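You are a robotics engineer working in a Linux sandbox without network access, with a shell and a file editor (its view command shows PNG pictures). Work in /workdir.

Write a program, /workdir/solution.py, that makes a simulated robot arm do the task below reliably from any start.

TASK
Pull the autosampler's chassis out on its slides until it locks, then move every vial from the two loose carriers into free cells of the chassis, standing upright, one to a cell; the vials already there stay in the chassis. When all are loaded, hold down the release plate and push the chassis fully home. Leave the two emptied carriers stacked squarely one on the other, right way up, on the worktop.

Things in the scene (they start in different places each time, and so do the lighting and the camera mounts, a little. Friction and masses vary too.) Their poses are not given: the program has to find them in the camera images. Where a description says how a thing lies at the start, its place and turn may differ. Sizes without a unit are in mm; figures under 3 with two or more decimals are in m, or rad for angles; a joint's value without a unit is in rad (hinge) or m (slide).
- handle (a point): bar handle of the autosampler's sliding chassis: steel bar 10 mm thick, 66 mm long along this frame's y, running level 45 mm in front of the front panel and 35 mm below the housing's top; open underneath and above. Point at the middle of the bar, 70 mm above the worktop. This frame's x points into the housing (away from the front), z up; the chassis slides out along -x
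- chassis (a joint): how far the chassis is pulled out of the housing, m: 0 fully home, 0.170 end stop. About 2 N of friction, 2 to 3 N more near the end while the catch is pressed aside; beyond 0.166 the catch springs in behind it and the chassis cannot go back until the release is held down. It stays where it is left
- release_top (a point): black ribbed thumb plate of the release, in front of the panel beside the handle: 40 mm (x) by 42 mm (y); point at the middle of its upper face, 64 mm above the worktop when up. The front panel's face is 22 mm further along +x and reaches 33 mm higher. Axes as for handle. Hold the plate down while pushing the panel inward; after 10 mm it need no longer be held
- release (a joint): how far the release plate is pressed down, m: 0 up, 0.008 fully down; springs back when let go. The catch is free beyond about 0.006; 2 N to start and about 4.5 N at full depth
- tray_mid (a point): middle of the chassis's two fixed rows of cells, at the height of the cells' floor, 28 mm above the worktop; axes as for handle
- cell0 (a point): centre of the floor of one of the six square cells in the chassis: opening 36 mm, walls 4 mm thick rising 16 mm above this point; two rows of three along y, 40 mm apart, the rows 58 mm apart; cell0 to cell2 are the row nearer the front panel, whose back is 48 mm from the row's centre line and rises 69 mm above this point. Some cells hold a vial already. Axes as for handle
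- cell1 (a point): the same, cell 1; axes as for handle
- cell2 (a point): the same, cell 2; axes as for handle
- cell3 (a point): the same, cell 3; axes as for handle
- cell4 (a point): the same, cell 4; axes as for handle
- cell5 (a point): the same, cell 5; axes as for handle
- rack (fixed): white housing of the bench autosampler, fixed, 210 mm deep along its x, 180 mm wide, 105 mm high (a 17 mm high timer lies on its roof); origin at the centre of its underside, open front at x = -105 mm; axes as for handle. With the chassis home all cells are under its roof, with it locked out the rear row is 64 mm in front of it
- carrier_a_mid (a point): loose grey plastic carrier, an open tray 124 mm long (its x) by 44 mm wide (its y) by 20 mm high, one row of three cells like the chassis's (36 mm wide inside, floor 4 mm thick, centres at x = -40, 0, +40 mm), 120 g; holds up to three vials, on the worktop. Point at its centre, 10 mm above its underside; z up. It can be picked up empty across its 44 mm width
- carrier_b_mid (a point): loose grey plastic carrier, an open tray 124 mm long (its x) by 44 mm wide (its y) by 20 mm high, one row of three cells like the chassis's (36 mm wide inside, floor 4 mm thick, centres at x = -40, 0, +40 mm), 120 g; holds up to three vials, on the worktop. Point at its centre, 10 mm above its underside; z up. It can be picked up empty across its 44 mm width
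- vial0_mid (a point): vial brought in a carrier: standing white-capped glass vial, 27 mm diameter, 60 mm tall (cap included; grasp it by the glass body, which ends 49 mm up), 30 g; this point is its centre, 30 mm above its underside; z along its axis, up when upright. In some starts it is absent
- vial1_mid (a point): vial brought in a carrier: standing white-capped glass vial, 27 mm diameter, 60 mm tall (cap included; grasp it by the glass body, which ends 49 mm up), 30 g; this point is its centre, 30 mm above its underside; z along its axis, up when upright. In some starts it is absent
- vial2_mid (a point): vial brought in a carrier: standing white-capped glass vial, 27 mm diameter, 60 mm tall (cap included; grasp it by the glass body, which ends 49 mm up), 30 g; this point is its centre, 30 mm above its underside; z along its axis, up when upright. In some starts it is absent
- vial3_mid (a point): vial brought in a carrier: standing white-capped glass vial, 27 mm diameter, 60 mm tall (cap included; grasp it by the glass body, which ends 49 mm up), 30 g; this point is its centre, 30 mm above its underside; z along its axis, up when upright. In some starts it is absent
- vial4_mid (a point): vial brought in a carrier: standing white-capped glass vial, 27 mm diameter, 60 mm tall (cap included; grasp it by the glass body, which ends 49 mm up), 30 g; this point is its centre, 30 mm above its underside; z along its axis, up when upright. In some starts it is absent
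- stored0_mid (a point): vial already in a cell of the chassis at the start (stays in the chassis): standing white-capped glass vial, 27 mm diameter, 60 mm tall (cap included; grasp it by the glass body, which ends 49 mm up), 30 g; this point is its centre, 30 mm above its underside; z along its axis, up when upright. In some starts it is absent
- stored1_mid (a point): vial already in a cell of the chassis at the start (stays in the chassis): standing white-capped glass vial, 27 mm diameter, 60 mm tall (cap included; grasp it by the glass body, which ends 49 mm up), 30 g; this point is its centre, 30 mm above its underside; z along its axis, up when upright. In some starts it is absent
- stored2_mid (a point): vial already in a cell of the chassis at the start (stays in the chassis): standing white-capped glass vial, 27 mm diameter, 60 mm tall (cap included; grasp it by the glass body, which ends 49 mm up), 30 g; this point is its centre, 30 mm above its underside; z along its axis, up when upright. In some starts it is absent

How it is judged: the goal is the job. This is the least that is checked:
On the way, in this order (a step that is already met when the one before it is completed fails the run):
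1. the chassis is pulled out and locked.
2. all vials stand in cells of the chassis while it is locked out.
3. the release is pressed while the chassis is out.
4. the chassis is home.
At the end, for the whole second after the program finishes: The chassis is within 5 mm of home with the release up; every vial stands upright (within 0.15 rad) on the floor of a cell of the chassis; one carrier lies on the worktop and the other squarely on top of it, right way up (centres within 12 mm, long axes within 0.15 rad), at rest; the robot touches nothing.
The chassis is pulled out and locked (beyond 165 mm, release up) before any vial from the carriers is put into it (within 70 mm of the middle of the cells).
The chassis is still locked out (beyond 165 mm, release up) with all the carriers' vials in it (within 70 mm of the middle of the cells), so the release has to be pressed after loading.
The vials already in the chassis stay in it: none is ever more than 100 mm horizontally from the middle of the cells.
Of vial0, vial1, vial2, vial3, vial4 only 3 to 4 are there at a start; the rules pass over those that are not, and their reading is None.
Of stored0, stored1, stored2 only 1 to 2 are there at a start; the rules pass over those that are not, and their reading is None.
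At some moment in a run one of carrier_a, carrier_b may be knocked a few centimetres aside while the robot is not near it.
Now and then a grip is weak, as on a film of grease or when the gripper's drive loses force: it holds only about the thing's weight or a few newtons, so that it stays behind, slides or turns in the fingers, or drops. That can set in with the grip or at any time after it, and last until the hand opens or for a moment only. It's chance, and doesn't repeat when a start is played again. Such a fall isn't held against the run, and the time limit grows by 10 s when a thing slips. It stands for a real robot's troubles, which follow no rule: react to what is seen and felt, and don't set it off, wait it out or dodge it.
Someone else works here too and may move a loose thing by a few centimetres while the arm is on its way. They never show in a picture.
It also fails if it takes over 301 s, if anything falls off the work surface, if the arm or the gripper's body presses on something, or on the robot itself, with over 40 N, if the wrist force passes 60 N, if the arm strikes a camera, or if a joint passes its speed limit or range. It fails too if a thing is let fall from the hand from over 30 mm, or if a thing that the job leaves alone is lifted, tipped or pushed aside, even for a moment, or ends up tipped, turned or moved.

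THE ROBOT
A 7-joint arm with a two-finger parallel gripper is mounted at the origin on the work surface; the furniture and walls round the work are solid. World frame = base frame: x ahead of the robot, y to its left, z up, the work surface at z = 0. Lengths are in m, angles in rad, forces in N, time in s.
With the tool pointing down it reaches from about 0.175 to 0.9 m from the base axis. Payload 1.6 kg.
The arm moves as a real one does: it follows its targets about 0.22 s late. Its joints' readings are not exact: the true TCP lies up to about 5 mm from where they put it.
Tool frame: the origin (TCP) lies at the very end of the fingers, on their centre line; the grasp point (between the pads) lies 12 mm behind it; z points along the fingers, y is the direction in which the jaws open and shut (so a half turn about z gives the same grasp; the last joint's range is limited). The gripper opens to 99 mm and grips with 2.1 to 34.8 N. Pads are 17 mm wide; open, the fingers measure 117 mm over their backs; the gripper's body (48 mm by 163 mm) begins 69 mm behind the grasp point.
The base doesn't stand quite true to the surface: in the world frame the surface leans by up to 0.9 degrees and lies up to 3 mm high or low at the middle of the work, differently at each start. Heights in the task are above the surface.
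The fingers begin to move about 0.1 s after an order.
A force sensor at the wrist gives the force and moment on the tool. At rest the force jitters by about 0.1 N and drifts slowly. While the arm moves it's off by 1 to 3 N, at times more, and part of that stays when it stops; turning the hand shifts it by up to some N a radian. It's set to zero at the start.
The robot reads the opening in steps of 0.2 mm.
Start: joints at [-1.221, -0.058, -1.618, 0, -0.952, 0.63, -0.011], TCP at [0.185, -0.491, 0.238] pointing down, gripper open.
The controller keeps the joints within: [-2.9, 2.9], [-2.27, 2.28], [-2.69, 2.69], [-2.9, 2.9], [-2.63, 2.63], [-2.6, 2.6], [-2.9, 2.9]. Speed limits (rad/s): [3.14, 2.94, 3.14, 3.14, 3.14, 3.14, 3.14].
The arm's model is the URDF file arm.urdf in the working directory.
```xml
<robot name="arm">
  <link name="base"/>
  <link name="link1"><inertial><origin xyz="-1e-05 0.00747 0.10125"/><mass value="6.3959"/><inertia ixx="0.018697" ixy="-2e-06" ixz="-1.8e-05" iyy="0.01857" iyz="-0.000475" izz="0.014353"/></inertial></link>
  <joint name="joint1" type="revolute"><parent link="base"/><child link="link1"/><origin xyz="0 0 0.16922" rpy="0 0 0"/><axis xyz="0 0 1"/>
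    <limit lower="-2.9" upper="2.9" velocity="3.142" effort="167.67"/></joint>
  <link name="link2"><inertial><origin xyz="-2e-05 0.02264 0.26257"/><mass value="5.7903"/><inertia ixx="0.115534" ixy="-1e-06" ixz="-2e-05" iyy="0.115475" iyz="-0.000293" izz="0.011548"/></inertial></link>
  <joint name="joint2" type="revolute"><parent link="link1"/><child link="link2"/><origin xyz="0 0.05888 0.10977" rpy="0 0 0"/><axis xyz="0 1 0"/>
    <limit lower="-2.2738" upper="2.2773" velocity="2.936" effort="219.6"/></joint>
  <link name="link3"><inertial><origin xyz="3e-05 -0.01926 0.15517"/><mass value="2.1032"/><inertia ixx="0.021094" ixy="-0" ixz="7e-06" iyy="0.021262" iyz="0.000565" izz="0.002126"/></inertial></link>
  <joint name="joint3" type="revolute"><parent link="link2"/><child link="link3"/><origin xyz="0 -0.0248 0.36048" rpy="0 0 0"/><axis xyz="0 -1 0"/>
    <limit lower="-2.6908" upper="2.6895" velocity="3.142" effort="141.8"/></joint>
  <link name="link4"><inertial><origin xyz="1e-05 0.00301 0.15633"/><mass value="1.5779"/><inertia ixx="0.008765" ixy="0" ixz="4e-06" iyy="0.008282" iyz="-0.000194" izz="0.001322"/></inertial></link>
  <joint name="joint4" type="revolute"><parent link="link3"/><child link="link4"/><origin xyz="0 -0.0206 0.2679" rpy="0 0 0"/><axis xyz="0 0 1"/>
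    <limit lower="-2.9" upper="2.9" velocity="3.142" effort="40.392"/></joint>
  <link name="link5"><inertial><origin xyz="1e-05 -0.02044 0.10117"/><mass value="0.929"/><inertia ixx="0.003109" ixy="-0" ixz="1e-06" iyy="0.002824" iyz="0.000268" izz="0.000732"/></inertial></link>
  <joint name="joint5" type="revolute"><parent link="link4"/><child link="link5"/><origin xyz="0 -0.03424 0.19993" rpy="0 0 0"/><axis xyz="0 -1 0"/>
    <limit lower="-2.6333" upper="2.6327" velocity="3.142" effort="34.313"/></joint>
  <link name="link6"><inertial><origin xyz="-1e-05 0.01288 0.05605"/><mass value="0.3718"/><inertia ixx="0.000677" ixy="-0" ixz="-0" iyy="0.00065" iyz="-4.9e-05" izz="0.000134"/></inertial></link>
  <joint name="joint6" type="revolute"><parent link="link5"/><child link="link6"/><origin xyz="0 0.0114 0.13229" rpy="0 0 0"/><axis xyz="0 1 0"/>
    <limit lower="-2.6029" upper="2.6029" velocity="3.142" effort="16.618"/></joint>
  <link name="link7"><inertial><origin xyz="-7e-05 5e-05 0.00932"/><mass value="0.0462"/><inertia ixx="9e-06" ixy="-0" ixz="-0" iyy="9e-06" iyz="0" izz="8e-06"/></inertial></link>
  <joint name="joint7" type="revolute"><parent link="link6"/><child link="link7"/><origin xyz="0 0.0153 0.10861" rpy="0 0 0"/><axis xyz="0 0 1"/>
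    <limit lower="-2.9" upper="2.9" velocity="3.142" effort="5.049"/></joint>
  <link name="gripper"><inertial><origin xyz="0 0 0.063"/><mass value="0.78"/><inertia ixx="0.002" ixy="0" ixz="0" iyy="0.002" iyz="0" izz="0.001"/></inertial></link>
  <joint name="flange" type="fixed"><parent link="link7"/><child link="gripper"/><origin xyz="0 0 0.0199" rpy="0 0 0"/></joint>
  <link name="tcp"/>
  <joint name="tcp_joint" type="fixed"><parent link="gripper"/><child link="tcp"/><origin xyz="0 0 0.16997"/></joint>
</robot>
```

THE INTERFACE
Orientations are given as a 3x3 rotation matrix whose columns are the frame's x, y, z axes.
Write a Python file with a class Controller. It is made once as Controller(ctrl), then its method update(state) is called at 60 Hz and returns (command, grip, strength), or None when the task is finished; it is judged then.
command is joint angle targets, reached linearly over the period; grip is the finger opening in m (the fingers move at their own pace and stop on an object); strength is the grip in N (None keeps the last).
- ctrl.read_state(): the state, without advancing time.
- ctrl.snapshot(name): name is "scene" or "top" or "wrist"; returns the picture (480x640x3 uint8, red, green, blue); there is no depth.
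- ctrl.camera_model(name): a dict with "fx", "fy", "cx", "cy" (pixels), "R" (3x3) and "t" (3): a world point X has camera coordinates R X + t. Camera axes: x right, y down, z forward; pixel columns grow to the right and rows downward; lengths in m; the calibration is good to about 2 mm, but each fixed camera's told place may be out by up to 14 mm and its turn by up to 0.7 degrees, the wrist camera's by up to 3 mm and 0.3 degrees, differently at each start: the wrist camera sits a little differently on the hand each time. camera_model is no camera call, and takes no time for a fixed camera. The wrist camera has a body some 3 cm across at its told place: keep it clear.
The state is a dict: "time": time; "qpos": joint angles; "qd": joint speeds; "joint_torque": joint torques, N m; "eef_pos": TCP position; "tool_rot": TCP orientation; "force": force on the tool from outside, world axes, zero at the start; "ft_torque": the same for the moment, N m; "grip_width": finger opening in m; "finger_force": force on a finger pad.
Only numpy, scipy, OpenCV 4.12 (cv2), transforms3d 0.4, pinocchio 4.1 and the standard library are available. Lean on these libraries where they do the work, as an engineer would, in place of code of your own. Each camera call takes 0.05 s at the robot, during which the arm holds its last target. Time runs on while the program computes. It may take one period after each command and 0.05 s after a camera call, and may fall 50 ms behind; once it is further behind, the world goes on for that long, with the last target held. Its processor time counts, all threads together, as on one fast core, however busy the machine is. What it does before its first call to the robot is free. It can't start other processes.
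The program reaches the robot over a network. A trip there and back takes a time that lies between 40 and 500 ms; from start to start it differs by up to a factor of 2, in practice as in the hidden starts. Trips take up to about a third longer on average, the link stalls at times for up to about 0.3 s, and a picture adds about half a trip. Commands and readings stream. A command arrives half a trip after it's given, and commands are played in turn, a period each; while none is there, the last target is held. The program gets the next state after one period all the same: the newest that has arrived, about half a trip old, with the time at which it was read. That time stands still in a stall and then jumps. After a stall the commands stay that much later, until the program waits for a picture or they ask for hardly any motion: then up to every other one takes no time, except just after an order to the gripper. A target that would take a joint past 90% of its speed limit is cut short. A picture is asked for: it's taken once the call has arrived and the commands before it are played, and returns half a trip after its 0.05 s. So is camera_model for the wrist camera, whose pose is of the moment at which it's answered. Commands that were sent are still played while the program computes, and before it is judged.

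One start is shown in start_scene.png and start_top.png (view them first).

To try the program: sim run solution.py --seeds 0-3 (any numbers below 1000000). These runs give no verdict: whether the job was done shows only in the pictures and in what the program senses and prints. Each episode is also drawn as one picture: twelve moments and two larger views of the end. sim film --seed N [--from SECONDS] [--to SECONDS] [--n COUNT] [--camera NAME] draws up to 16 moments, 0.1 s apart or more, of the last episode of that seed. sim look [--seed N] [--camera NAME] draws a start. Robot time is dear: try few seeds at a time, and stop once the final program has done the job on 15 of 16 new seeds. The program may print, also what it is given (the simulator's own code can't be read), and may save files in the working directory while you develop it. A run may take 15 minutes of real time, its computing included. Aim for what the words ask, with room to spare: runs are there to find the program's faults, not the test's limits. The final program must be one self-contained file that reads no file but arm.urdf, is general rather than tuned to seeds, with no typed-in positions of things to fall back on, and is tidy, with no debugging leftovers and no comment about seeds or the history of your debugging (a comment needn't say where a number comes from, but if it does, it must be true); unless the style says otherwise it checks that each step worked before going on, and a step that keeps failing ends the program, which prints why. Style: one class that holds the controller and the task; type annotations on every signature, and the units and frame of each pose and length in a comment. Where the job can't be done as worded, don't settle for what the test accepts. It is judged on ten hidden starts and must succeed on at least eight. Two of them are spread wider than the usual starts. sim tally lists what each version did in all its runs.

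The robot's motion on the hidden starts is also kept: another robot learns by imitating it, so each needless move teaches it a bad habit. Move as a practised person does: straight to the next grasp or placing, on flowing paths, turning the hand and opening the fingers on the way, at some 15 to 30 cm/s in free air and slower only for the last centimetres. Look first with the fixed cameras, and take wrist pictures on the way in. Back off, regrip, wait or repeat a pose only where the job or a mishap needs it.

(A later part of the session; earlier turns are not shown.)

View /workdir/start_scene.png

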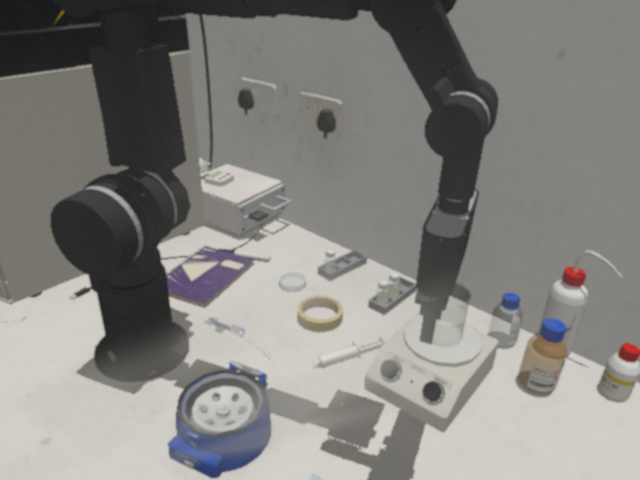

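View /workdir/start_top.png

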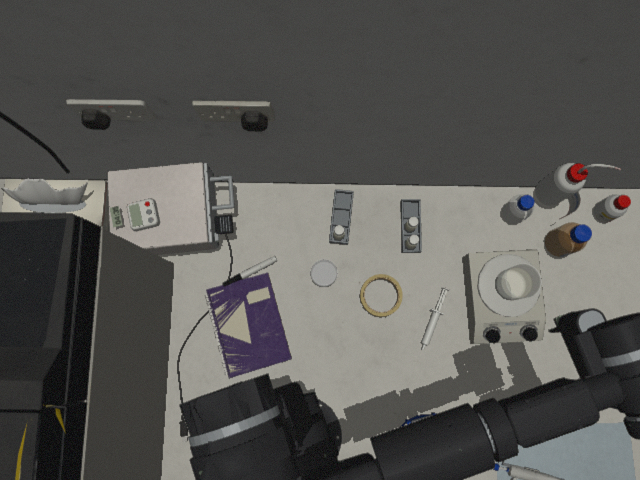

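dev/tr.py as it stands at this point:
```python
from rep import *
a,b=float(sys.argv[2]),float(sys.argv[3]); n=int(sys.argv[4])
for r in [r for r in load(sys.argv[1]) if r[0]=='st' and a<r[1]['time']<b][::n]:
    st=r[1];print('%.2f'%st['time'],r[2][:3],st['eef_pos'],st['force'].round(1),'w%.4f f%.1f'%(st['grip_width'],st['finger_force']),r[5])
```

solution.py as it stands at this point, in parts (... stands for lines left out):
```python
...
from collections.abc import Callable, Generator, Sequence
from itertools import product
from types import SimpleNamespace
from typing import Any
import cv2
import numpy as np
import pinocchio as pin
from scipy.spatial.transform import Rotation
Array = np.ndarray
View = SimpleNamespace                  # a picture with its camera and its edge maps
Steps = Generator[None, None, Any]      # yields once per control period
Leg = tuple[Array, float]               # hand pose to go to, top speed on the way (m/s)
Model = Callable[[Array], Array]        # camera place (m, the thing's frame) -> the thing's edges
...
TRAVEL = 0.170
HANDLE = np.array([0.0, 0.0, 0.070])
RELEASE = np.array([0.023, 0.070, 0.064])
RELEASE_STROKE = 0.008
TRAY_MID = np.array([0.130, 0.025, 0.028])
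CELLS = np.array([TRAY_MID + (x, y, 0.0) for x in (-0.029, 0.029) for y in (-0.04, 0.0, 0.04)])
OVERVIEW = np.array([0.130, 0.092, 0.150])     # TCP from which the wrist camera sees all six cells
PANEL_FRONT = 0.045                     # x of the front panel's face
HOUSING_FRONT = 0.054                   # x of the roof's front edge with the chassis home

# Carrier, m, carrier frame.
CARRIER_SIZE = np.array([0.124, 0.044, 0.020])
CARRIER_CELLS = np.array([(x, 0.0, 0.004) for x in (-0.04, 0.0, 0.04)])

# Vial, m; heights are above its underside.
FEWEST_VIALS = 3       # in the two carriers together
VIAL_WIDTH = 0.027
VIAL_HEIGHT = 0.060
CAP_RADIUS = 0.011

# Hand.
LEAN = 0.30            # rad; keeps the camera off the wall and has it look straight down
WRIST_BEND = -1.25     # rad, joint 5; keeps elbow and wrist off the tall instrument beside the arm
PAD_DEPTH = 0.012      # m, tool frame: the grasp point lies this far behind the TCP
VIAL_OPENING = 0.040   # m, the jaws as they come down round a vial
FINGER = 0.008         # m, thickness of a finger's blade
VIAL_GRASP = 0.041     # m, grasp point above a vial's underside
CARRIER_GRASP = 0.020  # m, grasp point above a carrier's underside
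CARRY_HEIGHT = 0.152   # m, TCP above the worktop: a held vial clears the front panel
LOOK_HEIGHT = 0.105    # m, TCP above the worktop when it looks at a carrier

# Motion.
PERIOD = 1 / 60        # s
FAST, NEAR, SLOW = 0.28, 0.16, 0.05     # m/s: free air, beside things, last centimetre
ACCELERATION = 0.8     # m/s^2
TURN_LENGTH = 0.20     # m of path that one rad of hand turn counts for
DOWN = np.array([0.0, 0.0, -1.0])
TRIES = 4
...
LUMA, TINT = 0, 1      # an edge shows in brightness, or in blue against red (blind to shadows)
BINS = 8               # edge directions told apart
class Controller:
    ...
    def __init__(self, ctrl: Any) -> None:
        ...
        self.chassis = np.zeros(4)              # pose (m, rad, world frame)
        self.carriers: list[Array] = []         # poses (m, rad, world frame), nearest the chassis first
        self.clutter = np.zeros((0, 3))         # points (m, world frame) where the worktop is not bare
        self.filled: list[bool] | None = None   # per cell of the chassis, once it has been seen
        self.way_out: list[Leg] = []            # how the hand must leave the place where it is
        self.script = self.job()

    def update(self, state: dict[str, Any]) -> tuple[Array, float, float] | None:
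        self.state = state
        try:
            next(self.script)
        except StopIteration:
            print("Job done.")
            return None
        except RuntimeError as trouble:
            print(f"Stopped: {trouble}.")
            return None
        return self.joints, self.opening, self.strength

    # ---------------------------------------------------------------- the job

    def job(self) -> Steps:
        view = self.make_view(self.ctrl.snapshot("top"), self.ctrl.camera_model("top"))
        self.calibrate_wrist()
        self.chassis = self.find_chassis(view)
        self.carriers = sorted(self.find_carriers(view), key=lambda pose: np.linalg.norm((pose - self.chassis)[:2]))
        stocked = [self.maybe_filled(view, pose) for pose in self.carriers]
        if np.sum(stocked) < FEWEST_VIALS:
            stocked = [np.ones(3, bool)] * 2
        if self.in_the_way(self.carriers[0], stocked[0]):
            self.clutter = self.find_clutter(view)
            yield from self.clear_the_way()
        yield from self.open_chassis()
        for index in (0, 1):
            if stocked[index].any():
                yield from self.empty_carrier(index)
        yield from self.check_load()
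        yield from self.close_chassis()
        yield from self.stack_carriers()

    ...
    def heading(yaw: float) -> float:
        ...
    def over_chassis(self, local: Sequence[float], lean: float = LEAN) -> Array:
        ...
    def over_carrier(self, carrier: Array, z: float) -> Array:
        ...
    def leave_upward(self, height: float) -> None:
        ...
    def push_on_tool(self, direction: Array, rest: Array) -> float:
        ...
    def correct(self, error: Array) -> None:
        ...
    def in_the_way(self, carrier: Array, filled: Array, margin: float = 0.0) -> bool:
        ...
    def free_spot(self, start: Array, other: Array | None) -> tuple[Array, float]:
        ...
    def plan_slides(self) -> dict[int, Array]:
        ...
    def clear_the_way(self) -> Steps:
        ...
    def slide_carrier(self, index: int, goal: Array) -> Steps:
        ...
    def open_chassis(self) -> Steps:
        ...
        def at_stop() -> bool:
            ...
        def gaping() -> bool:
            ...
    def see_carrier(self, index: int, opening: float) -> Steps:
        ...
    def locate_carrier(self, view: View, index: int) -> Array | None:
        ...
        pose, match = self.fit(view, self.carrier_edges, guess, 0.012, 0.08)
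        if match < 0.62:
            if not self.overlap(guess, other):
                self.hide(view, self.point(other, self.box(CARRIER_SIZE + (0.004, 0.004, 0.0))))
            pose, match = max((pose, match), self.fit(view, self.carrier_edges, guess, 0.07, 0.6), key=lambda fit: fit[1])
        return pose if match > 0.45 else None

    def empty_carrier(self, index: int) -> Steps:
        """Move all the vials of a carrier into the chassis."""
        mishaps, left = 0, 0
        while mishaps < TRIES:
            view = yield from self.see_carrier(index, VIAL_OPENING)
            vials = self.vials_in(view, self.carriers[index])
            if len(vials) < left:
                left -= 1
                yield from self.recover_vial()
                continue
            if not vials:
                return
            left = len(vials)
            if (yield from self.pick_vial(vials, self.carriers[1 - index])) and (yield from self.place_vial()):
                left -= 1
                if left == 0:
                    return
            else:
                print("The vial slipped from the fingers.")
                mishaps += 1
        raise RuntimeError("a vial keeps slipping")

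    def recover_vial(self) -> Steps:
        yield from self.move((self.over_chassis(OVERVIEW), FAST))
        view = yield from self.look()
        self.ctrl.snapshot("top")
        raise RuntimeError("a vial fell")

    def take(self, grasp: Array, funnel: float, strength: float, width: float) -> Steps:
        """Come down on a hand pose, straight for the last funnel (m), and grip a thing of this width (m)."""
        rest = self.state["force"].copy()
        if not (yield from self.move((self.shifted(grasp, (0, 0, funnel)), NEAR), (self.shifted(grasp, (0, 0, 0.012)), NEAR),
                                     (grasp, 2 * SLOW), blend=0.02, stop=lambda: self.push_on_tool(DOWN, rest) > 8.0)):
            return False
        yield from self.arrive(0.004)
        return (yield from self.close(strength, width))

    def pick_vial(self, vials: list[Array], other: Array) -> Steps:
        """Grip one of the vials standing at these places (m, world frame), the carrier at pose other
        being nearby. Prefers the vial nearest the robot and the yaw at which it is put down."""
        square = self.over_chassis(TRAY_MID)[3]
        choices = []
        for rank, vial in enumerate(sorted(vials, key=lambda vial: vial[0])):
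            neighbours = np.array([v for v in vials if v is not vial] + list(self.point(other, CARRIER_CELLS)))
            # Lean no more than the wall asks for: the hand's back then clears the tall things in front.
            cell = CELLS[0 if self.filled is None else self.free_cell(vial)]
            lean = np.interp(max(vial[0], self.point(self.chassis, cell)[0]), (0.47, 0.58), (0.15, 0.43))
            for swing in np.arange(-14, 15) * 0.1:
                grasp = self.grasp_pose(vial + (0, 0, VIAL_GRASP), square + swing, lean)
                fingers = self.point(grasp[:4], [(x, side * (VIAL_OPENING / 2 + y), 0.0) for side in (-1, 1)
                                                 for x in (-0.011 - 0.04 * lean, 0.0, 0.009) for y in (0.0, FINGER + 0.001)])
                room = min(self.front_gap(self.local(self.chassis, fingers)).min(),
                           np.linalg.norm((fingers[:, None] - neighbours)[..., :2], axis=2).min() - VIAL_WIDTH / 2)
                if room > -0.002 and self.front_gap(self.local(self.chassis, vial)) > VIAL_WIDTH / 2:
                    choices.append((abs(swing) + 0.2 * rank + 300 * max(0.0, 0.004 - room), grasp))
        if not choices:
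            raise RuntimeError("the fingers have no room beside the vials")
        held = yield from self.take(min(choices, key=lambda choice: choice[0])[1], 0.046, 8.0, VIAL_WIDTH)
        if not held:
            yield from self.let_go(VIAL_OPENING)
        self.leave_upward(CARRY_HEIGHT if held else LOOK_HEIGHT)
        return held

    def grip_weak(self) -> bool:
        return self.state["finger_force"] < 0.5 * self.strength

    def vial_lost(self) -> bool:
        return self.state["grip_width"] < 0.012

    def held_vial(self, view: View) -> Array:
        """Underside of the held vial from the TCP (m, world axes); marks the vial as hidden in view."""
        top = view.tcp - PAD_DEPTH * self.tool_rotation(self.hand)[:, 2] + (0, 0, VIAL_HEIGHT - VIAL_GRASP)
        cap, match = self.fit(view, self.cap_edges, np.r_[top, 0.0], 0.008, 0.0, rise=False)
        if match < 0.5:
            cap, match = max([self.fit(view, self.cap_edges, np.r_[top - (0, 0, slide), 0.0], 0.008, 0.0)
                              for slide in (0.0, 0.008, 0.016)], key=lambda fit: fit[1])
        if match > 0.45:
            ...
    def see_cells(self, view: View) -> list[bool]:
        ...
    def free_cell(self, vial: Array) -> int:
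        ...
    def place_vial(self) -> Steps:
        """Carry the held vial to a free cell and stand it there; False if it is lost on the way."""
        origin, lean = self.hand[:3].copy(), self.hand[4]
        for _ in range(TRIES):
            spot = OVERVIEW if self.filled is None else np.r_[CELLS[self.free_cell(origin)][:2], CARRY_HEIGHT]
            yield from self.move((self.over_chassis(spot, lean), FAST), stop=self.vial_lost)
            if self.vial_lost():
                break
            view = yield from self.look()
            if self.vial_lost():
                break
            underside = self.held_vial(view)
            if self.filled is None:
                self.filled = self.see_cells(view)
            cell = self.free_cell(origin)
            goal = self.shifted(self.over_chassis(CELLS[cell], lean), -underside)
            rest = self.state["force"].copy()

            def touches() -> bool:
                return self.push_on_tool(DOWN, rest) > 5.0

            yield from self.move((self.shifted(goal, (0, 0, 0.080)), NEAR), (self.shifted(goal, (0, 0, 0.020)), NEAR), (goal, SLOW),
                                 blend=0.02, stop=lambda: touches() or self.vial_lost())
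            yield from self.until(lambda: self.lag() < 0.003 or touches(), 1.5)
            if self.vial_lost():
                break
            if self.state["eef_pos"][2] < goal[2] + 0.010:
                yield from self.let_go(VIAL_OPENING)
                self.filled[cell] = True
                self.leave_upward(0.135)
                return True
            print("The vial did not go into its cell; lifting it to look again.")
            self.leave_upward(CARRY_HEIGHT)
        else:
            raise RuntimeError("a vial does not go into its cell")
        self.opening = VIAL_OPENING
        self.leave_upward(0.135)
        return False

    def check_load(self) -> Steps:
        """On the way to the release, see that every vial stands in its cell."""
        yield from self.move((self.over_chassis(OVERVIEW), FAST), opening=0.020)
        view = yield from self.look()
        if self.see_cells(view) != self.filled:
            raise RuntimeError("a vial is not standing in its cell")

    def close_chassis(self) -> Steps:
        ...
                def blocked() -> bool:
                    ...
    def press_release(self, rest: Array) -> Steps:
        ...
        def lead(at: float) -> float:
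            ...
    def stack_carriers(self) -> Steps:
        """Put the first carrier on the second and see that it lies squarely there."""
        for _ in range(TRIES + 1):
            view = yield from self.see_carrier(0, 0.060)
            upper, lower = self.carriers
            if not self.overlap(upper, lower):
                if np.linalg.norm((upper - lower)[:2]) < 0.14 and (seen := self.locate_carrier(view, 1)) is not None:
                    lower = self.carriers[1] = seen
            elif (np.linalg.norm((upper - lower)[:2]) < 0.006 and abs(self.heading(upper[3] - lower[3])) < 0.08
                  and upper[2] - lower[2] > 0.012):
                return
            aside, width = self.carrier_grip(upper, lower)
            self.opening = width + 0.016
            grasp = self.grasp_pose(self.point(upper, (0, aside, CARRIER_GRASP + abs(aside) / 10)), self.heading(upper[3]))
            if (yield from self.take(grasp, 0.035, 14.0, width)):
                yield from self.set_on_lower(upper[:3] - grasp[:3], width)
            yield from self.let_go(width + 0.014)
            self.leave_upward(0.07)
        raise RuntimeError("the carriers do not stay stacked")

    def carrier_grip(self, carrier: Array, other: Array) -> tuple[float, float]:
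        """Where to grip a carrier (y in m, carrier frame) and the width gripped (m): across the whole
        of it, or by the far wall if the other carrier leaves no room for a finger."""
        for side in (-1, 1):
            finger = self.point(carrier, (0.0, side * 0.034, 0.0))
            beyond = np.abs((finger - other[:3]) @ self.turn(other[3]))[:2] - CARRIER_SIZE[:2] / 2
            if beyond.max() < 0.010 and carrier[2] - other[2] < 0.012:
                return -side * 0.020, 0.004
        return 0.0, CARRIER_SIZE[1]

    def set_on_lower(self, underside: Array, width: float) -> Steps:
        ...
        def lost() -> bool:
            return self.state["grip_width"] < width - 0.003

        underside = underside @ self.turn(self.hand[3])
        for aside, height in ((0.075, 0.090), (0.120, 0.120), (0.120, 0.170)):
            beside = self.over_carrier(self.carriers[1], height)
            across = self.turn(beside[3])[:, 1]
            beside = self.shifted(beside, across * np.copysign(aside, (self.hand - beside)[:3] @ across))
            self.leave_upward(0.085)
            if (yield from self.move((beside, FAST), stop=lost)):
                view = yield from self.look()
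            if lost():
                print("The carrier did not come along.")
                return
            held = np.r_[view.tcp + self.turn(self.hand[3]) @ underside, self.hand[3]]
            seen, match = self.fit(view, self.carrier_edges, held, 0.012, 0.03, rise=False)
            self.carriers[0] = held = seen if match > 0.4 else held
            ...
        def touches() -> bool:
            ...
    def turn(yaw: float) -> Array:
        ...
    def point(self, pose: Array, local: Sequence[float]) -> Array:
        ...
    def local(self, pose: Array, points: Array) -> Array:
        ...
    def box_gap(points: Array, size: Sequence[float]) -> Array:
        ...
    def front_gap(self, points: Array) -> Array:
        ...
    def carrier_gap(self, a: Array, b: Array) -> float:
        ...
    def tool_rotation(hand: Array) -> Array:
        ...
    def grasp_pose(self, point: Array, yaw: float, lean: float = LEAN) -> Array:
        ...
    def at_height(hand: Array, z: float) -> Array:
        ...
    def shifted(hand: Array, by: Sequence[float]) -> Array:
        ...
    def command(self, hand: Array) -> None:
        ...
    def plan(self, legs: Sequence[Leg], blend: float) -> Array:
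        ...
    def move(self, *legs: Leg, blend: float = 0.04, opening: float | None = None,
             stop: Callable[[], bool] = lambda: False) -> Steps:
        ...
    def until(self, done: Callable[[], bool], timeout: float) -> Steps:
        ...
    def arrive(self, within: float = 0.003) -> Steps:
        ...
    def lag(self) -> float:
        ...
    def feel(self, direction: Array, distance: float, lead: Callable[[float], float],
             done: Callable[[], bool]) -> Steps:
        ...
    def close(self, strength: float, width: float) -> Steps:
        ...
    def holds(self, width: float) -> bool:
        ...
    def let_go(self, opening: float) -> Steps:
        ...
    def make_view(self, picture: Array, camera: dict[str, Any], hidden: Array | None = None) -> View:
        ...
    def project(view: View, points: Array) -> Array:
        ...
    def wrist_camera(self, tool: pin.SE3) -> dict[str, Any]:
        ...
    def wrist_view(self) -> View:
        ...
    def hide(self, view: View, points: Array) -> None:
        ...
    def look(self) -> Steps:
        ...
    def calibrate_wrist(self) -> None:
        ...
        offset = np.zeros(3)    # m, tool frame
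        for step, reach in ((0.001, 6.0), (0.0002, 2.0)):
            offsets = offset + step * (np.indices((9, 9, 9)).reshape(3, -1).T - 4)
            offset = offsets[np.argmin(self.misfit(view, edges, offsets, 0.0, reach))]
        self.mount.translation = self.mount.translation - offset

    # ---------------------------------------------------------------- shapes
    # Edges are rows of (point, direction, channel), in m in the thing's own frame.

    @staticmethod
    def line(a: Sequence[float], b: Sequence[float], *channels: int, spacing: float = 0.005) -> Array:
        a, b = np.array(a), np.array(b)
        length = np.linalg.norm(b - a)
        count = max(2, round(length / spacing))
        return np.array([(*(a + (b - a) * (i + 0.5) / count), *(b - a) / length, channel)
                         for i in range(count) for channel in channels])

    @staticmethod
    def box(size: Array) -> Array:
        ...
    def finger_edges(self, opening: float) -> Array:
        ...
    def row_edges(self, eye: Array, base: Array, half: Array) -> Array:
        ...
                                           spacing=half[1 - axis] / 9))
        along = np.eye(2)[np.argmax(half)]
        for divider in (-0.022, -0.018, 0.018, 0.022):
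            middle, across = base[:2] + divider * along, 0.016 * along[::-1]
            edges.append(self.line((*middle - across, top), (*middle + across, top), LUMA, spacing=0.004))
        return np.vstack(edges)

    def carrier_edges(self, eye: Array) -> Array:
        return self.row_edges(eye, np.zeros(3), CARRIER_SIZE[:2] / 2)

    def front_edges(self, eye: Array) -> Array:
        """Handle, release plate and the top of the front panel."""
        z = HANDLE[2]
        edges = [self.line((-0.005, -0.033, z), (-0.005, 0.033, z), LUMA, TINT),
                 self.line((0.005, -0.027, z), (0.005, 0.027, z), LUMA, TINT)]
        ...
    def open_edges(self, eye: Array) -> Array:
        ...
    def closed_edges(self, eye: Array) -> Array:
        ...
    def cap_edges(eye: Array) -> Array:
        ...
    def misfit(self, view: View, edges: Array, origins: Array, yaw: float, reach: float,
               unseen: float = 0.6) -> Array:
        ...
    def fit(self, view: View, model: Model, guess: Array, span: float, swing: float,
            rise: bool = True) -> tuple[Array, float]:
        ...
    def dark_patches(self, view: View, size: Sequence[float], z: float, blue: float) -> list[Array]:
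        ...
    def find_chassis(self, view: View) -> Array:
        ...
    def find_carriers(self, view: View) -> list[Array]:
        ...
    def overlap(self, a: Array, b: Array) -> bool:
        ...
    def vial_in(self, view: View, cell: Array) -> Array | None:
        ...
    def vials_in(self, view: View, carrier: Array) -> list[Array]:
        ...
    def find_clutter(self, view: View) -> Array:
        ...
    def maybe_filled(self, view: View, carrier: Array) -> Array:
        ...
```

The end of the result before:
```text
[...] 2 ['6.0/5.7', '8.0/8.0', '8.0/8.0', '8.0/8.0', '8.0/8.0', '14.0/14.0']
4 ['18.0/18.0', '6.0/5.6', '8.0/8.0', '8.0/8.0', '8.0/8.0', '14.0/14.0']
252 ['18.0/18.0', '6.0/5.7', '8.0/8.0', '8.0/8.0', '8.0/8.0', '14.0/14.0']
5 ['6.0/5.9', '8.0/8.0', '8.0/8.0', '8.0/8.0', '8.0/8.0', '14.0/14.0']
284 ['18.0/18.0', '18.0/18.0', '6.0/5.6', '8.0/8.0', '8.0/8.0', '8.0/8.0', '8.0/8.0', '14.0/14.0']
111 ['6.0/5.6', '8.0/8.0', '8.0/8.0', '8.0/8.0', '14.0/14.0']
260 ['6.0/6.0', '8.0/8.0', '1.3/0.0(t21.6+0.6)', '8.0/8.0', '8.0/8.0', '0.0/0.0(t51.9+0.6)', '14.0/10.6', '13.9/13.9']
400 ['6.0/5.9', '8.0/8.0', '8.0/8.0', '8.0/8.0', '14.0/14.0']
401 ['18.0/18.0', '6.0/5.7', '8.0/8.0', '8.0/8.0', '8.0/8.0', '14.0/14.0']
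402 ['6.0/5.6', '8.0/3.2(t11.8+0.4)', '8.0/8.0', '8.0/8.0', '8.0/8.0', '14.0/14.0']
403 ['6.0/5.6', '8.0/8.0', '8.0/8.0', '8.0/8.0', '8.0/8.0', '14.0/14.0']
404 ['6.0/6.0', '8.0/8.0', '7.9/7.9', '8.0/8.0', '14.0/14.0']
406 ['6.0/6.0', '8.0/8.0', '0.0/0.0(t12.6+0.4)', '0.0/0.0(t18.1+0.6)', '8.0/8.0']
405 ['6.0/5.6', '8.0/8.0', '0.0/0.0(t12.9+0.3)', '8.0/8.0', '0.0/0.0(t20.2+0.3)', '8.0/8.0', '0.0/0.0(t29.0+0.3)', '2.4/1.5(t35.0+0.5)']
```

```bash
cd /workdir && python dev/tr.py 260 21.3 23.2 4; echo; python dev/tr.py 402 11.6 13.2 4; echo; python dev/tr.py 405 33.8 36 6; python dev/tr.py 260 51.6 53 5
```

```text
21.31 [ 0.4924 -0.3945  0.0309] [ 0.4916 -0.3943  0.035 ] [-0.1  0.1 -0.3] w0.0399 f0.0 empty_carrier/pick_vial/take/arrive/until
21.37 [ 0.4924 -0.3945  0.0309] [ 0.492  -0.3946  0.0339] [-0.5  0.1 -0.1] w0.0399 f0.0 empty_carrier/pick_vial/take/close/until
21.44 [ 0.4924 -0.3945  0.0309] [ 0.4924 -0.3949  0.0333] [-0.1 -0.1  0.5] w0.0399 f0.0 empty_carrier/pick_vial/take/close/until
21.50 [ 0.4924 -0.3945  0.0309] [ 0.4926 -0.3951  0.0329] [-0.2 -0.1  0.3] w0.0399 f0.0 empty_carrier/pick_vial/take/close/until
21.58 [ 0.4924 -0.3945  0.0309] [ 0.4927 -0.395   0.0324] [-0.1  0.1  0.3] w0.0389 f0.0 empty_carrier/pick_vial/take/close/until
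21.65 [ 0.4924 -0.3945  0.0314] [ 0.4926 -0.3949  0.032 ] [ 0.  -0.1  0.4] w0.0272 f0.4 empty_carrier/place_vial/move
21.72 [ 0.4924 -0.3945  0.0338] [ 0.4927 -0.3949  0.0319] [-0.7  0.7  4.7] w0.0265 f8.0 empty_carrier/place_vial/move
21.78 [ 0.4924 -0.3945  0.0399] [ 0.4928 -0.3949  0.0319] [-0.9  0.5  4.8] w0.0265 f8.0 empty_carrier/place_vial/move
21.85 [ 0.4924 -0.3945  0.0497] [ 0.4927 -0.3949  0.0319] [-0.9  0.7  6.3] w0.0265 f8.0 empty_carrier/place_vial/move
21.91 [ 0.4924 -0.3945  0.063 ] [ 0.4926 -0.3948  0.0317] [-0.1 -0.3  0. ] w0.0265 f1.8 empty_carrier/place_vial/move
21.98 [ 0.4924 -0.3945  0.0799] [ 0.4923 -0.3944  0.0318] [ 0.5 -0.4 -1. ] w0.0265 f1.3 empty_carrier/place_vial/move
22.04 [ 0.4924 -0.3945  0.0986] [ 0.4918 -0.3937  0.033 ] [-0.2  0.  -0.4] w0.0265 f1.3 empty_carrier/place_vial/move
22.12 [ 0.4924 -0.3944  0.1157] [ 0.4911 -0.3931  0.0379] [-0.1 -0.  -1.1] w0.0265 f1.3 empty_carrier/place_vial/move
22.18 [ 0.4925 -0.3921  0.129 ] [ 0.4911 -0.3931  0.0453] [-1.1 -0.5 -0.5] w0.0265 f1.3 empty_carrier/place_vial/move
22.24 [ 0.4927 -0.3873  0.1388] [ 0.4916 -0.3935  0.0574] [-0.2 -1.4  0.2] w0.0211 f0.0 empty_carrier/place_vial/move
22.32 [ 0.4924 -0.3859  0.14  ] [ 0.4923 -0.3941  0.0745] [-1.1 -0.7 -0.3] w0.0044 f0.0 empty_carrier/see_carrier/move
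22.38 [ 0.4913 -0.3867  0.1373] [ 0.4929 -0.3946  0.0911] [-0.7 -1.1 -0.2] w0.0010 f0.0 empty_carrier/see_carrier/move
22.43 [ 0.4891 -0.3883  0.1324] [ 0.4932 -0.3946  0.1013] [-0.3 -0.6 -0.1] w0.0004 f0.0 empty_carrier/see_carrier/move
22.49 [ 0.486  -0.3905  0.1252] [ 0.4937 -0.3934  0.1161] [ 0.1 -0.6  0.5] w0.0004 f0.0 empty_carrier/see_carrier/move
22.57 [ 0.4822 -0.3932  0.1166] [ 0.4941 -0.3908  0.1299] [0.1 0.3 1.2] w0.0063 f0.0 empty_carrier/see_carrier/move
22.63 [ 0.4792 -0.3953  0.1098] [ 0.4938 -0.3897  0.1349] [-0.4  0.3  0.6] w0.0190 f0.0 empty_carrier/see_carrier/move
22.71 [ 0.4772 -0.3967  0.1052] [ 0.4929 -0.3887  0.1359] [-0.5 -0.5  0.6] w0.0347 f0.0 empty_carrier/see_carrier/move
22.78 [ 0.4763 -0.3974  0.1031] [ 0.4905 -0.3886  0.1321] [-0.   0.3  0.3] w0.0389 f0.0 empty_carrier/see_carrier/move
22.83 [ 0.476  -0.3976  0.1025] [ 0.4884 -0.3895  0.1282] [0.7 0.4 0.1] w0.0397 f0.0 empty_carrier/see_carrier/look/arrive/until
22.90 [ 0.476  -0.3976  0.1025] [ 0.4851 -0.3912  0.1217] [-0.8  0.3  0.1] w0.0399 f0.0 empty_carrier/see_carrier/look/arrive/until
22.97 [ 0.476  -0.3976  0.1025] [ 0.4818 -0.3929  0.1151] [-0.8 -0.2  0.3] w0.0399 f0.0 empty_carrier/see_carrier/look/arrive/until
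23.04 [ 0.476  -0.3976  0.1025] [ 0.4788 -0.3946  0.1091] [-0.3 -0.3 -0.3] w0.0399 f0.0 empty_carrier/see_carrier/look/arrive/until
23.12 [ 0.476  -0.3976  0.1025] [ 0.477  -0.3957  0.1052] [ 0.4 -1.2 -0.7] w0.0399 f0.0 empty_carrier/see_carrier/look/arrive/until

11.62 [ 0.4418 -0.1518  0.0364] [ 0.4415 -0.1518  0.0376] [ 0.8 -0.2 -0.3] w0.0399 f0.0 empty_carrier/pick_vial/take/close/until
11.68 [ 0.4418 -0.1518  0.0364] [ 0.442  -0.152   0.0377] [ 0.2  0.1 -0. ] w0.0399 f0.0 empty_carrier/pick_vial/take/close/until
11.73 [ 0.4418 -0.1518  0.0364] [ 0.4423 -0.1521  0.0377] [ 0.5 -0.3  0. ] w0.0389 f0.0 empty_carrier/pick_vial/take/close/until
11.82 [ 0.4418 -0.1518  0.0373] [ 0.4424 -0.1522  0.0376] [ 0.2 -0.2  1.5] w0.0265 f8.0 empty_carrier/place_vial/move
11.88 [ 0.4418 -0.1518  0.0404] [ 0.4425 -0.1522  0.0376] [-0.3  0.3  4.3] w0.0265 f8.0 empty_carrier/place_vial/move
11.94 [ 0.4418 -0.1518  0.0475] [ 0.4426 -0.1522  0.0375] [-0.8  0.3  6.8] w0.0265 f8.0 empty_carrier/place_vial/move
12.00 [ 0.4418 -0.1518  0.0582] [ 0.4426 -0.1522  0.0375] [-1.   0.2  7.6] w0.0265 f8.0 empty_carrier/place_vial/move
12.07 [ 0.4418 -0.1518  0.0724] [ 0.4425 -0.1521  0.0376] [ 0.2 -1.   1.4] w0.0265 f8.0 empty_carrier/place_vial/move
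12.13 [ 0.4418 -0.1518  0.0901] [ 0.4417 -0.1517  0.0382] [ 0.7 -0.6 -0.3] w0.0265 f8.0 empty_carrier/place_vial/move
12.22 [ 0.4418 -0.1518  0.1083] [ 0.4403 -0.1511  0.0418] [ 0.3  0.7 -0.7] w0.0265 f3.2 empty_carrier/place_vial/move
12.28 [ 0.4417 -0.1508  0.1233] [ 0.4401 -0.151   0.0488] [ 0.5  0.1 -1.6] w0.0263 f8.0 empty_carrier/place_vial/move
12.34 [ 0.4412 -0.147   0.1344] [ 0.4405 -0.1512  0.0582] [ 0.1 -0.4 -0.2] w0.0263 f8.0 empty_carrier/place_vial/move
12.42 [ 0.4404 -0.1409  0.1424] [ 0.4411 -0.1514  0.0736] [ 0.   0.2 -0.7] w0.0263 f8.0 empty_carrier/place_vial/move
12.48 [ 0.4392 -0.1321  0.1479] [ 0.4419 -0.1517  0.0894] [ 1.1 -0.4 -0.3] w0.0263 f8.0 empty_carrier/place_vial/move
12.55 [ 0.4376 -0.1199  0.1508] [ 0.4427 -0.1513  0.1052] [-0.3 -0.1 -0.8] w0.0263 f8.0 empty_carrier/place_vial/move
12.62 [ 0.4355 -0.1039  0.1512] [ 0.4429 -0.1495  0.1191] [ 0.  -0.8  0.7] w0.0263 f8.0 empty_carrier/place_vial/move
12.67 [ 0.4331 -0.0856  0.151 ] [ 0.4427 -0.1468  0.1278] [-0.3 -0.2 -0.2] w0.0263 f8.0 empty_carrier/place_vial/move
12.75 [ 0.4306 -0.0671  0.1509] [ 0.4417 -0.1398  0.1386] [-0.9 -1.   0.1] w0.0263 f8.0 empty_carrier/place_vial/move
12.82 [ 0.4282 -0.0485  0.1507] [ 0.4408 -0.1313  0.1448] [ 0.  -0.8 -0.3] w0.0263 f8.0 empty_carrier/place_vial/move
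12.88 [ 0.4257 -0.03    0.1506] [ 0.4393 -0.1195  0.1484] [ 0.4 -0.8 -0.1] w0.0263 f8.0 empty_carrier/place_vial/move
12.94 [ 0.4232 -0.0115  0.1505] [ 0.4375 -0.1068  0.1501] [ 0.7 -0.2 -0.8] w0.0263 f8.0 empty_carrier/place_vial/move
13.02 [0.4208 0.007  0.1503] [ 0.435  -0.0884  0.1512] [ 0.4 -0.1 -0.6] w0.0263 f8.0 empty_carrier/place_vial/move
13.07 [0.4183 0.0255 0.1502] [ 0.433  -0.0732  0.1517] [ 0.7 -0.6 -0.2] w0.0263 f8.0 empty_carrier/place_vial/move
13.15 [0.4159 0.044  0.1501] [ 0.4305 -0.053   0.152 ] [-0.9  0.5  0.8] w0.0263 f8.0 empty_carrier/place_vial/move

33.81 [ 0.5015 -0.3224  0.0779] [ 0.4605 -0.3332  0.0999] [-0.4 -1.  -0.3] w0.0399 f0.0 empty_carrier/pick_vial/take/move
33.88 [ 0.5062 -0.3212  0.066 ] [ 0.4678 -0.3312  0.0965] [ 0.2 -0.4 -0.6] w0.0399 f0.0 empty_carrier/pick_vial/take/move
33.98 [ 0.5064 -0.3212  0.0511] [ 0.4793 -0.3281  0.0909] [-0.2 -0.8 -1.2] w0.0399 f0.0 empty_carrier/pick_vial/take/move
33.98 [ 0.5064 -0.3212  0.0391] [ 0.4793 -0.3281  0.0909] [-0.2 -0.8 -1.2] w0.0399 f0.0 empty_carrier/pick_vial/take/move
34.21 [ 0.5064 -0.3212  0.0334] [ 0.5005 -0.3222  0.0729] [ 0.4 -1.2 -0.9] w0.0399 f0.0 empty_carrier/pick_vial/take/move
34.31 [ 0.5064 -0.3212  0.0332] [ 0.5036 -0.3212  0.0664] [-0.2 -1.6 -0.8] w0.0399 f0.0 empty_carrier/pick_vial/take/arrive/until
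34.40 [ 0.5064 -0.3212  0.0332] [ 0.5058 -0.322   0.062 ] [-0.2 -1.9  0.3] w0.0399 f0.0 empty_carrier/pick_vial/take/arrive/until
34.51 [ 0.5064 -0.3212  0.0332] [ 0.5067 -0.322   0.0523] [ 0.6 -1.2 -0.1] w0.0399 f0.0 empty_carrier/pick_vial/take/arrive/until
34.58 [ 0.5064 -0.3212  0.0332] [ 0.5064 -0.3211  0.0441] [ 1.1 -1.4 -0.1] w0.0399 f0.0 empty_carrier/pick_vial/take/arrive/until
34.70 [ 0.5064 -0.3212  0.0332] [ 0.5058 -0.3202  0.0358] [ 0.1 -0.3 -0.7] w0.0399 f0.0 empty_carrier/pick_vial/take/close/until
34.81 [ 0.5064 -0.3212  0.0332] [ 0.5062 -0.3206  0.0341] [-0.1 -0.9 -0.4] w0.0399 f0.0 empty_carrier/pick_vial/take/close/until
34.89 [ 0.5064 -0.3212  0.0332] [ 0.5066 -0.3211  0.0342] [-0.  -1.  -0.2] w0.0399 f0.0 empty_carrier/pick_vial/take/close/until
35.00 [ 0.5064 -0.3212  0.0347] [ 0.5067 -0.3213  0.0343] [-0.1 -0.8 -0.3] w0.0261 f8.0 empty_carrier/place_vial/move
35.11 [ 0.5064 -0.3212  0.0423] [ 0.5068 -0.3214  0.0343] [-0.7 -0.6  2.8] w0.0261 f8.0 empty_carrier/place_vial/move
35.21 [ 0.5064 -0.3212  0.0583] [ 0.5068 -0.3214  0.0341] [-0.2 -1.1  0.1] w0.0263 f2.8 empty_carrier/place_vial/move
35.30 [ 0.5064 -0.3212  0.0822] [ 0.5066 -0.321   0.0342] [ 0.2 -0.8 -0.6] w0.0263 f2.4 empty_carrier/place_vial/move
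35.41 [ 0.5064 -0.3212  0.1098] [ 0.5052 -0.3202  0.0378] [-0.1 -0.7 -1.9] w0.0263 f2.4 empty_carrier/place_vial/move
35.50 [ 0.506  -0.3186  0.1308] [ 0.5048 -0.3203  0.0479] [-0.1 -0.9 -1.8] w0.0259 f2.4 empty_carrier/place_vial/move
35.60 [ 0.5053 -0.3151  0.1382] [ 0.5057 -0.3209  0.0672] [ 0.4 -2.3 -1.9] w0.0046 f0.0 empty_carrier/place_vial/until
35.71 [ 0.5053 -0.3151  0.1382] [ 0.5067 -0.3216  0.0934] [ 0.6 -1.5 -1. ] w0.0004 f0.0 empty_carrier/place_vial/until
35.78 [ 0.5053 -0.3151  0.1382] [ 0.5071 -0.3211  0.1111] [-0.5 -1.5 -0.7] w0.0004 f0.0 empty_carrier/place_vial/until
35.91 [ 0.5053 -0.3151  0.1382] [ 0.5072 -0.3186  0.1312] [ 0.9 -0.6  0.1] w0.0226 f0.0 empty_carrier/place_vial/until
51.63 [ 0.4468 -0.2216  0.011 ] [ 0.446  -0.2206  0.0135] [-0.4 -0.4 -0.4] w0.0600 f0.0 stack_carriers/take/close/until
51.72 [ 0.4468 -0.2216  0.011 ] [ 0.4467 -0.2212  0.0127] [-0.3  0.3  0.1] w0.0600 f0.0 stack_carriers/take/close/until
51.80 [ 0.4468 -0.2216  0.011 ] [ 0.4473 -0.2217  0.0128] [-0.1  0.1  0.2] w0.0600 f0.0 stack_carriers/take/close/until
51.88 [ 0.4468 -0.2216  0.011 ] [ 0.4474 -0.2219  0.0127] [-0.3 -0.  -0. ] w0.0581 f0.0 stack_carriers/take/close/until
51.95 [ 0.4468 -0.2216  0.0116] [ 0.4473 -0.2219  0.0124] [-2.2  0.7  3.8] w0.0439 f11.9 stack_carriers/set_on_lower/move
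52.04 [ 0.4468 -0.2216  0.0165] [ 0.4474 -0.2219  0.0123] [-2.   0.3  7.8] w0.0439 f14.0 stack_carriers/set_on_lower/move
52.13 [ 0.4468 -0.2216  0.027 ] [ 0.4474 -0.2219  0.0122] [-0.6 -0.2  0.4] w0.0439 f6.1 stack_carriers/set_on_lower/move
52.22 [ 0.4469 -0.2221  0.0417] [ 0.4472 -0.2218  0.0119] [-0.1 -0.3 -0.1] w0.0441 f3.4 stack_carriers/set_on_lower/move
52.28 [ 0.4476 -0.2263  0.0523] [ 0.4468 -0.2214  0.0122] [ 0.3 -0.5 -0.5] w0.0439 f3.4 stack_carriers/set_on_lower/move
52.38 [ 0.4493 -0.2347  0.0591] [ 0.4455 -0.2208  0.0153] [-0.   0.1 -0.3] w0.0441 f3.4 stack_carriers/set_on_lower/move
52.46 [ 0.4519 -0.2489  0.0622] [ 0.4449 -0.2207  0.0233] [-0.9 -0.1 -0.5] w0.0437 f3.3 stack_carriers/set_on_lower/move
52.55 [ 0.4519 -0.2489  0.0622] [ 0.4467 -0.2227  0.0368] [-0.7  0.8  0.3] w0.0096 f0.0 stack_carriers/set_on_lower/look/arrive/until
52.63 [ 0.4519 -0.2489  0.0622] [ 0.4491 -0.2271  0.0487] [0.5 0.4 0.7] w0.0017 f0.0 stack_carriers/set_on_lower/look/arrive/until
52.72 [ 0.4519 -0.2489  0.0622] [ 0.4511 -0.235   0.0568] [-0.4 -0.5 -1.6] w0.0004 f0.0 stack_carriers/set_on_lower/look/arrive/until
52.80 [ 0.4519 -0.2489  0.0622] [ 0.4524 -0.2426  0.0603] [ 0.5 -1.3 -0.6] w0.0004 f0.0 stack_carriers/set_on_lower/look/arrive/until
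52.88 [ 0.4519 -0.2489  0.0622] [ 0.452  -0.2458  0.0603] [-0.5 -0.4 -0.3] w0.0004 f0.0 stack_carriers/set_on_lower/look/arrive/until
52.97 [ 0.4519 -0.2489  0.0622] [ 0.4512 -0.2471  0.0599] [-0.6 -0.3 -0. ] w0.0004 f0.0 stack_carriers/set_on_lower/look/arrive/until
```

```bash
cd /workdir && cat > dev/p9.py <<'E'
exec(open('dev/ed.py').read())
between("    def empty_carrier(", "    def take(", '''    def empty_carrier(self, index: int) -> Steps:
        """Move all the vials of a carrier into the chassis."""
        mishaps, left = 0, 0
        lost_at = self.carriers[index][:3]      # m, world frame: where a vial last left the fingers
        while mishaps < TRIES:
            view = yield from self.see_carrier(index, VIAL_OPENING)
            vials = self.vials_in(view, self.carriers[index])
            if len(vials) < left:
                yield from self.recover_vial(lost_at, self.carriers[index:])
                left -= 1
            elif vials:
                left = len(vials)
                grasp = self.vial_grasp(vials, self.carriers[index + 1:])
                if grasp is None:
                    yield from self.drag_from_handle(index, vials)
                    mishaps += 1
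                elif (yield from self.load_vial(grasp)):
                    left -= 1
                else:
                    lost_at = self.state["eef_pos"].copy()
                    mishaps += 1
            if left == 0:
                return
        raise RuntimeError("the vials cannot be got out of a carrier")

    def drag_from_handle(self, index: int, vials: list[Array]) -> Steps:
        """Drag a carrier out from under the handle by the outer wall of an empty cell. Its vials
        stand at these places (m, world frame)."""
        print("The vials are too near the handle; dragging their carrier away.")
        pose, outward = self.carriers[index], -self.turn(self.chassis[3])[:, 0]
        side = np.sign(outward @ self.turn(pose[3])[:, 1])
        empty = [cell for cell in CARRIER_CELLS if np.linalg.norm(vials - self.point(pose, cell), axis=1).min() > 0.02]
        walls = [self.point(pose, (cell[0], side * WALL_MID, WALL_GRASP)) for cell in empty]
        gaps = [self.front_gap(self.local(self.chassis, wall)) for wall in walls]
        if max(gaps, default=0.0) < 0.017:
            raise RuntimeError("the fingers reach neither the vials nor their carrier")
        grasp, self.opening = self.grasp_pose(walls[np.argmax(gaps)], self.heading(pose[3])), 0.014
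        yield from self.move((self.at_height(grasp, pose[2] + 0.085), NEAR))
        if (yield from self.take(grasp, 0.05, 18.0, WALL)):
            yield from self.move((self.shifted(grasp, 0.025 * outward), 2 * SLOW))
            yield from self.arrive()
            self.carriers[index] = pose + np.r_[0.025 * outward, 0.0]
        yield from self.let_go(0.014)
        self.leave_upward(LOOK_HEIGHT)

    def recover_vial(self, lost_at: Array, stocked: list[Array]) -> Steps:
        """Find the vial that fell from lost_at (m, world frame) and load it, if it still stands.
        The carriers at the poses in stocked hold other vials."""
        for _ in range(TRIES):
            if self.filled is not None and self.local(self.chassis, lost_at)[0] > PANEL_FRONT:
                yield from self.move((self.over_chassis(OVERVIEW), FAST))
                before, self.filled = sum(self.filled), self.see_cells((yield from self.look()))
                if sum(self.filled) > before:
                    return
            below = np.r_[lost_at[:2], self.chassis[2:] - (0.0, np.pi / 2)]
            self.leave_upward(CARRY_HEIGHT)
            yield from self.move((self.shifted(self.over_carrier(below, CARRY_HEIGHT), (-0.03, 0, 0)), FAST))
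            view = yield from self.look()
            for pose in stocked:
                self.hide(view, self.point(pose, self.box(np.r_[CARRIER_SIZE[:2], VIAL_HEIGHT + 0.004])))
            self.hide(view, self.point(self.chassis, np.vstack([CELLS, CELLS + (0, 0, VIAL_HEIGHT)])))
            cap, match = self.fit(view, self.cap_edges, below + (0, 0, VIAL_HEIGHT + 0.002, 0), 0.09, 0.0, rise=False)
            grasp = self.vial_grasp([cap[:3] - (0, 0, VIAL_HEIGHT)], stocked) if match > 0.6 else None
            if grasp is None:
                raise RuntimeError("a vial fell, and it is lying on its side or out of the fingers' reach")
            yield from self.move((self.at_height(grasp, below[2] + LOOK_HEIGHT), NEAR))
            if (yield from self.load_vial(grasp)):
                return
            lost_at = self.state["eef_pos"].copy()
        raise RuntimeError("a vial keeps slipping")

''')
between("    def pick_vial(", "    def grip_weak(", '''    def vial_grasp(self, vials: list[Array], stocked: list[Array]) -> Array | None:
        """Hand pose that grips one of the vials standing at these places (m, world frame), clear of
        the chassis and of the vials in the carriers at the poses in stocked. Prefers the vial nearest
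        the robot and the yaw at which it is put down; None if the fingers have no room."""
        square = self.over_chassis(TRAY_MID)[3]
        others = [cell for pose in stocked for cell in self.point(pose, CARRIER_CELLS)]
        choices = []
        for rank, vial in enumerate(sorted(vials, key=lambda vial: vial[0])):
            if self.front_gap(self.local(self.chassis, vial)) < VIAL_WIDTH / 2:
                continue
            neighbours = np.reshape([v for v in vials if v is not vial] + others, (-1, 3))
            # Lean no more than the wall asks for: the hand's back then clears the tall things in front.
            cell = CELLS[0 if self.filled is None else self.free_cell(vial)]
            lean = np.interp(max(vial[0], self.point(self.chassis, cell)[0]), (0.47, 0.58), (0.15, 0.43))
            blades = [(x, side * (VIAL_OPENING / 2 + y), 0.0)      # m, about the TCP, seen from above
                      for side in (-1, 1) for x in (-0.011 - 0.04 * lean, 0.0, 0.009) for y in (0.0, FINGER + 0.001)]
            for swing in np.arange(-14, 15) * 0.1:
                grasp = self.grasp_pose(vial + (0, 0, VIAL_GRASP), square + swing, lean)
                fingers = self.point(grasp[:4], blades)
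                to_vials = np.linalg.norm((fingers[:, None] - neighbours)[..., :2], axis=2) - VIAL_WIDTH / 2
                room = to_vials.min(initial=self.front_gap(self.local(self.chassis, fingers)).min())
                if room > -0.002:
                    choices.append((abs(swing) + 0.2 * rank + 300 * max(0.0, 0.004 - room), grasp))
        return min(choices, key=lambda choice: choice[0])[1] if choices else None

    def load_vial(self, grasp: Array) -> Steps:
        """Grip a vial at this hand pose and stand it in a free cell; returns False if it slips."""
        if (yield from self.take(grasp, 0.046, 8.0, VIAL_WIDTH)):
            self.leave_upward(CARRY_HEIGHT)
            if (yield from self.place_vial()):
                return True
        else:
            yield from self.let_go(VIAL_OPENING)
            self.leave_upward(LOOK_HEIGHT)
        print("The vial slipped from the fingers.")
        return False

''')
rep('''    def grip_weak(self) -> bool:
''','''    def grip_weak(self) -> bool:
        """Whether the jaws press far less than they were told to."""
''')
rep('''    def vial_lost(self) -> bool:
''','''    def vial_lost(self) -> bool:
        """Whether the jaws have shut on nothing."""
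''')
rep('''lifting it to look again.")
''','''lifting it to look again.")
            self.filled = None
''')
rep("if self.see_cells(view) != self.filled:","if self.filled is None or sum(self.see_cells(view)) < sum(self.filled):")
rep('''
# Vial, m;''','''WALL = 0.004           # thickness of its walls
WALL_MID = 0.020       # y of the middle of a long wall

# Vial, m;''')
rep("CARRY_HEIGHT = 0.152","WALL_GRASP = 0.022     # m, the same when one wall is pinched: the tips stay off the cell's floor\nCARRY_HEIGHT = 0.152")
rep("return -side * 0.020, 0.004","return np.array([0.0, -side * WALL_MID, WALL_GRASP]), WALL")
rep("return 0.0, CARRIER_SIZE[1]","return np.array([0.0, 0.0, CARRIER_GRASP]), CARRIER_SIZE[1]")
rep("other: Array) -> tuple[float, float]:\n        \"\"\"Where to grip a carrier (y in m, carrier frame)","other: Array) -> tuple[Array, float]:\n        \"\"\"Where to grip a carrier (m, carrier frame)")
rep("aside, width = self.carrier_grip","spot, width = self.carrier_grip")
rep("self.point(upper, (0, aside, CARRIER_GRASP + abs(aside) / 10))","self.point(upper, spot)")
rep("seen if match > 0.4 else held","seen if match > 0.33 else held")
rep('''    def job(self) -> Steps:
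''','''    def job(self) -> Steps:
        """The whole task, step by step; a step that keeps failing raises RuntimeError."""
''')
rep('''    def update(self, state: dict[str, Any]) -> tuple[Array, float, float] | None:
''','''    def update(self, state: dict[str, Any]) -> tuple[Array, float, float] | None:
        """Joint targets (rad), finger opening (m) and grip (N) for this period; None at the end."""
''')
rep('''spacing: float = 0.005) -> Array:
''','''spacing: float = 0.005) -> Array:
        """Edge from a to b (m), sampled every spacing (m), once per channel."""
''')
rep('''    def carrier_edges(self, eye: Array) -> Array:
''','''    def carrier_edges(self, eye: Array) -> Array:
        """A loose carrier."""
''')
rep("    # Edges are rows of (point, direction, channel), in m in the thing's own frame.\n","    # Edges are rows of (point, direction, channel), and eye is the camera's place, both in m in the\n    # thing's own frame.\n")
save()
E
python dev/p9.py; grep -n "HOUSING_FRONT = " -A8 solution.py; awk 'length>120{print FILENAME": "FNR": "length}' solution.py
```

```text
37:HOUSING_FRONT = 0.054                   # x of the roof's front edge with the chassis home
38-
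39-# Carrier, m, carrier frame.
40-CARRIER_SIZE = np.array([0.124, 0.044, 0.020])
41-CARRIER_CELLS = np.array([(x, 0.0, 0.004) for x in (-0.04, 0.0, 0.04)])
42-WALL = 0.004           # thickness of its walls
43-WALL_MID = 0.020       # y of the middle of a long wall
44-
45-# Vial, m; heights are above its underside.
solution.py: 168: 121
solution.py: 184: 126
solution.py: 220: 133
solution.py: 223: 126
solution.py: 264: 130
solution.py: 304: 122
solution.py: 381: 125
solution.py: 481: 132
solution.py: 621: 128
solution.py: 829: 122
solution.py: 895: 121
solution.py: 918: 126
solution.py: 919: 126
solution.py: 947: 127
solution.py: 966: 132
solution.py: 980: 122
solution.py: 1004: 123
solution.py: 1020: 125
```

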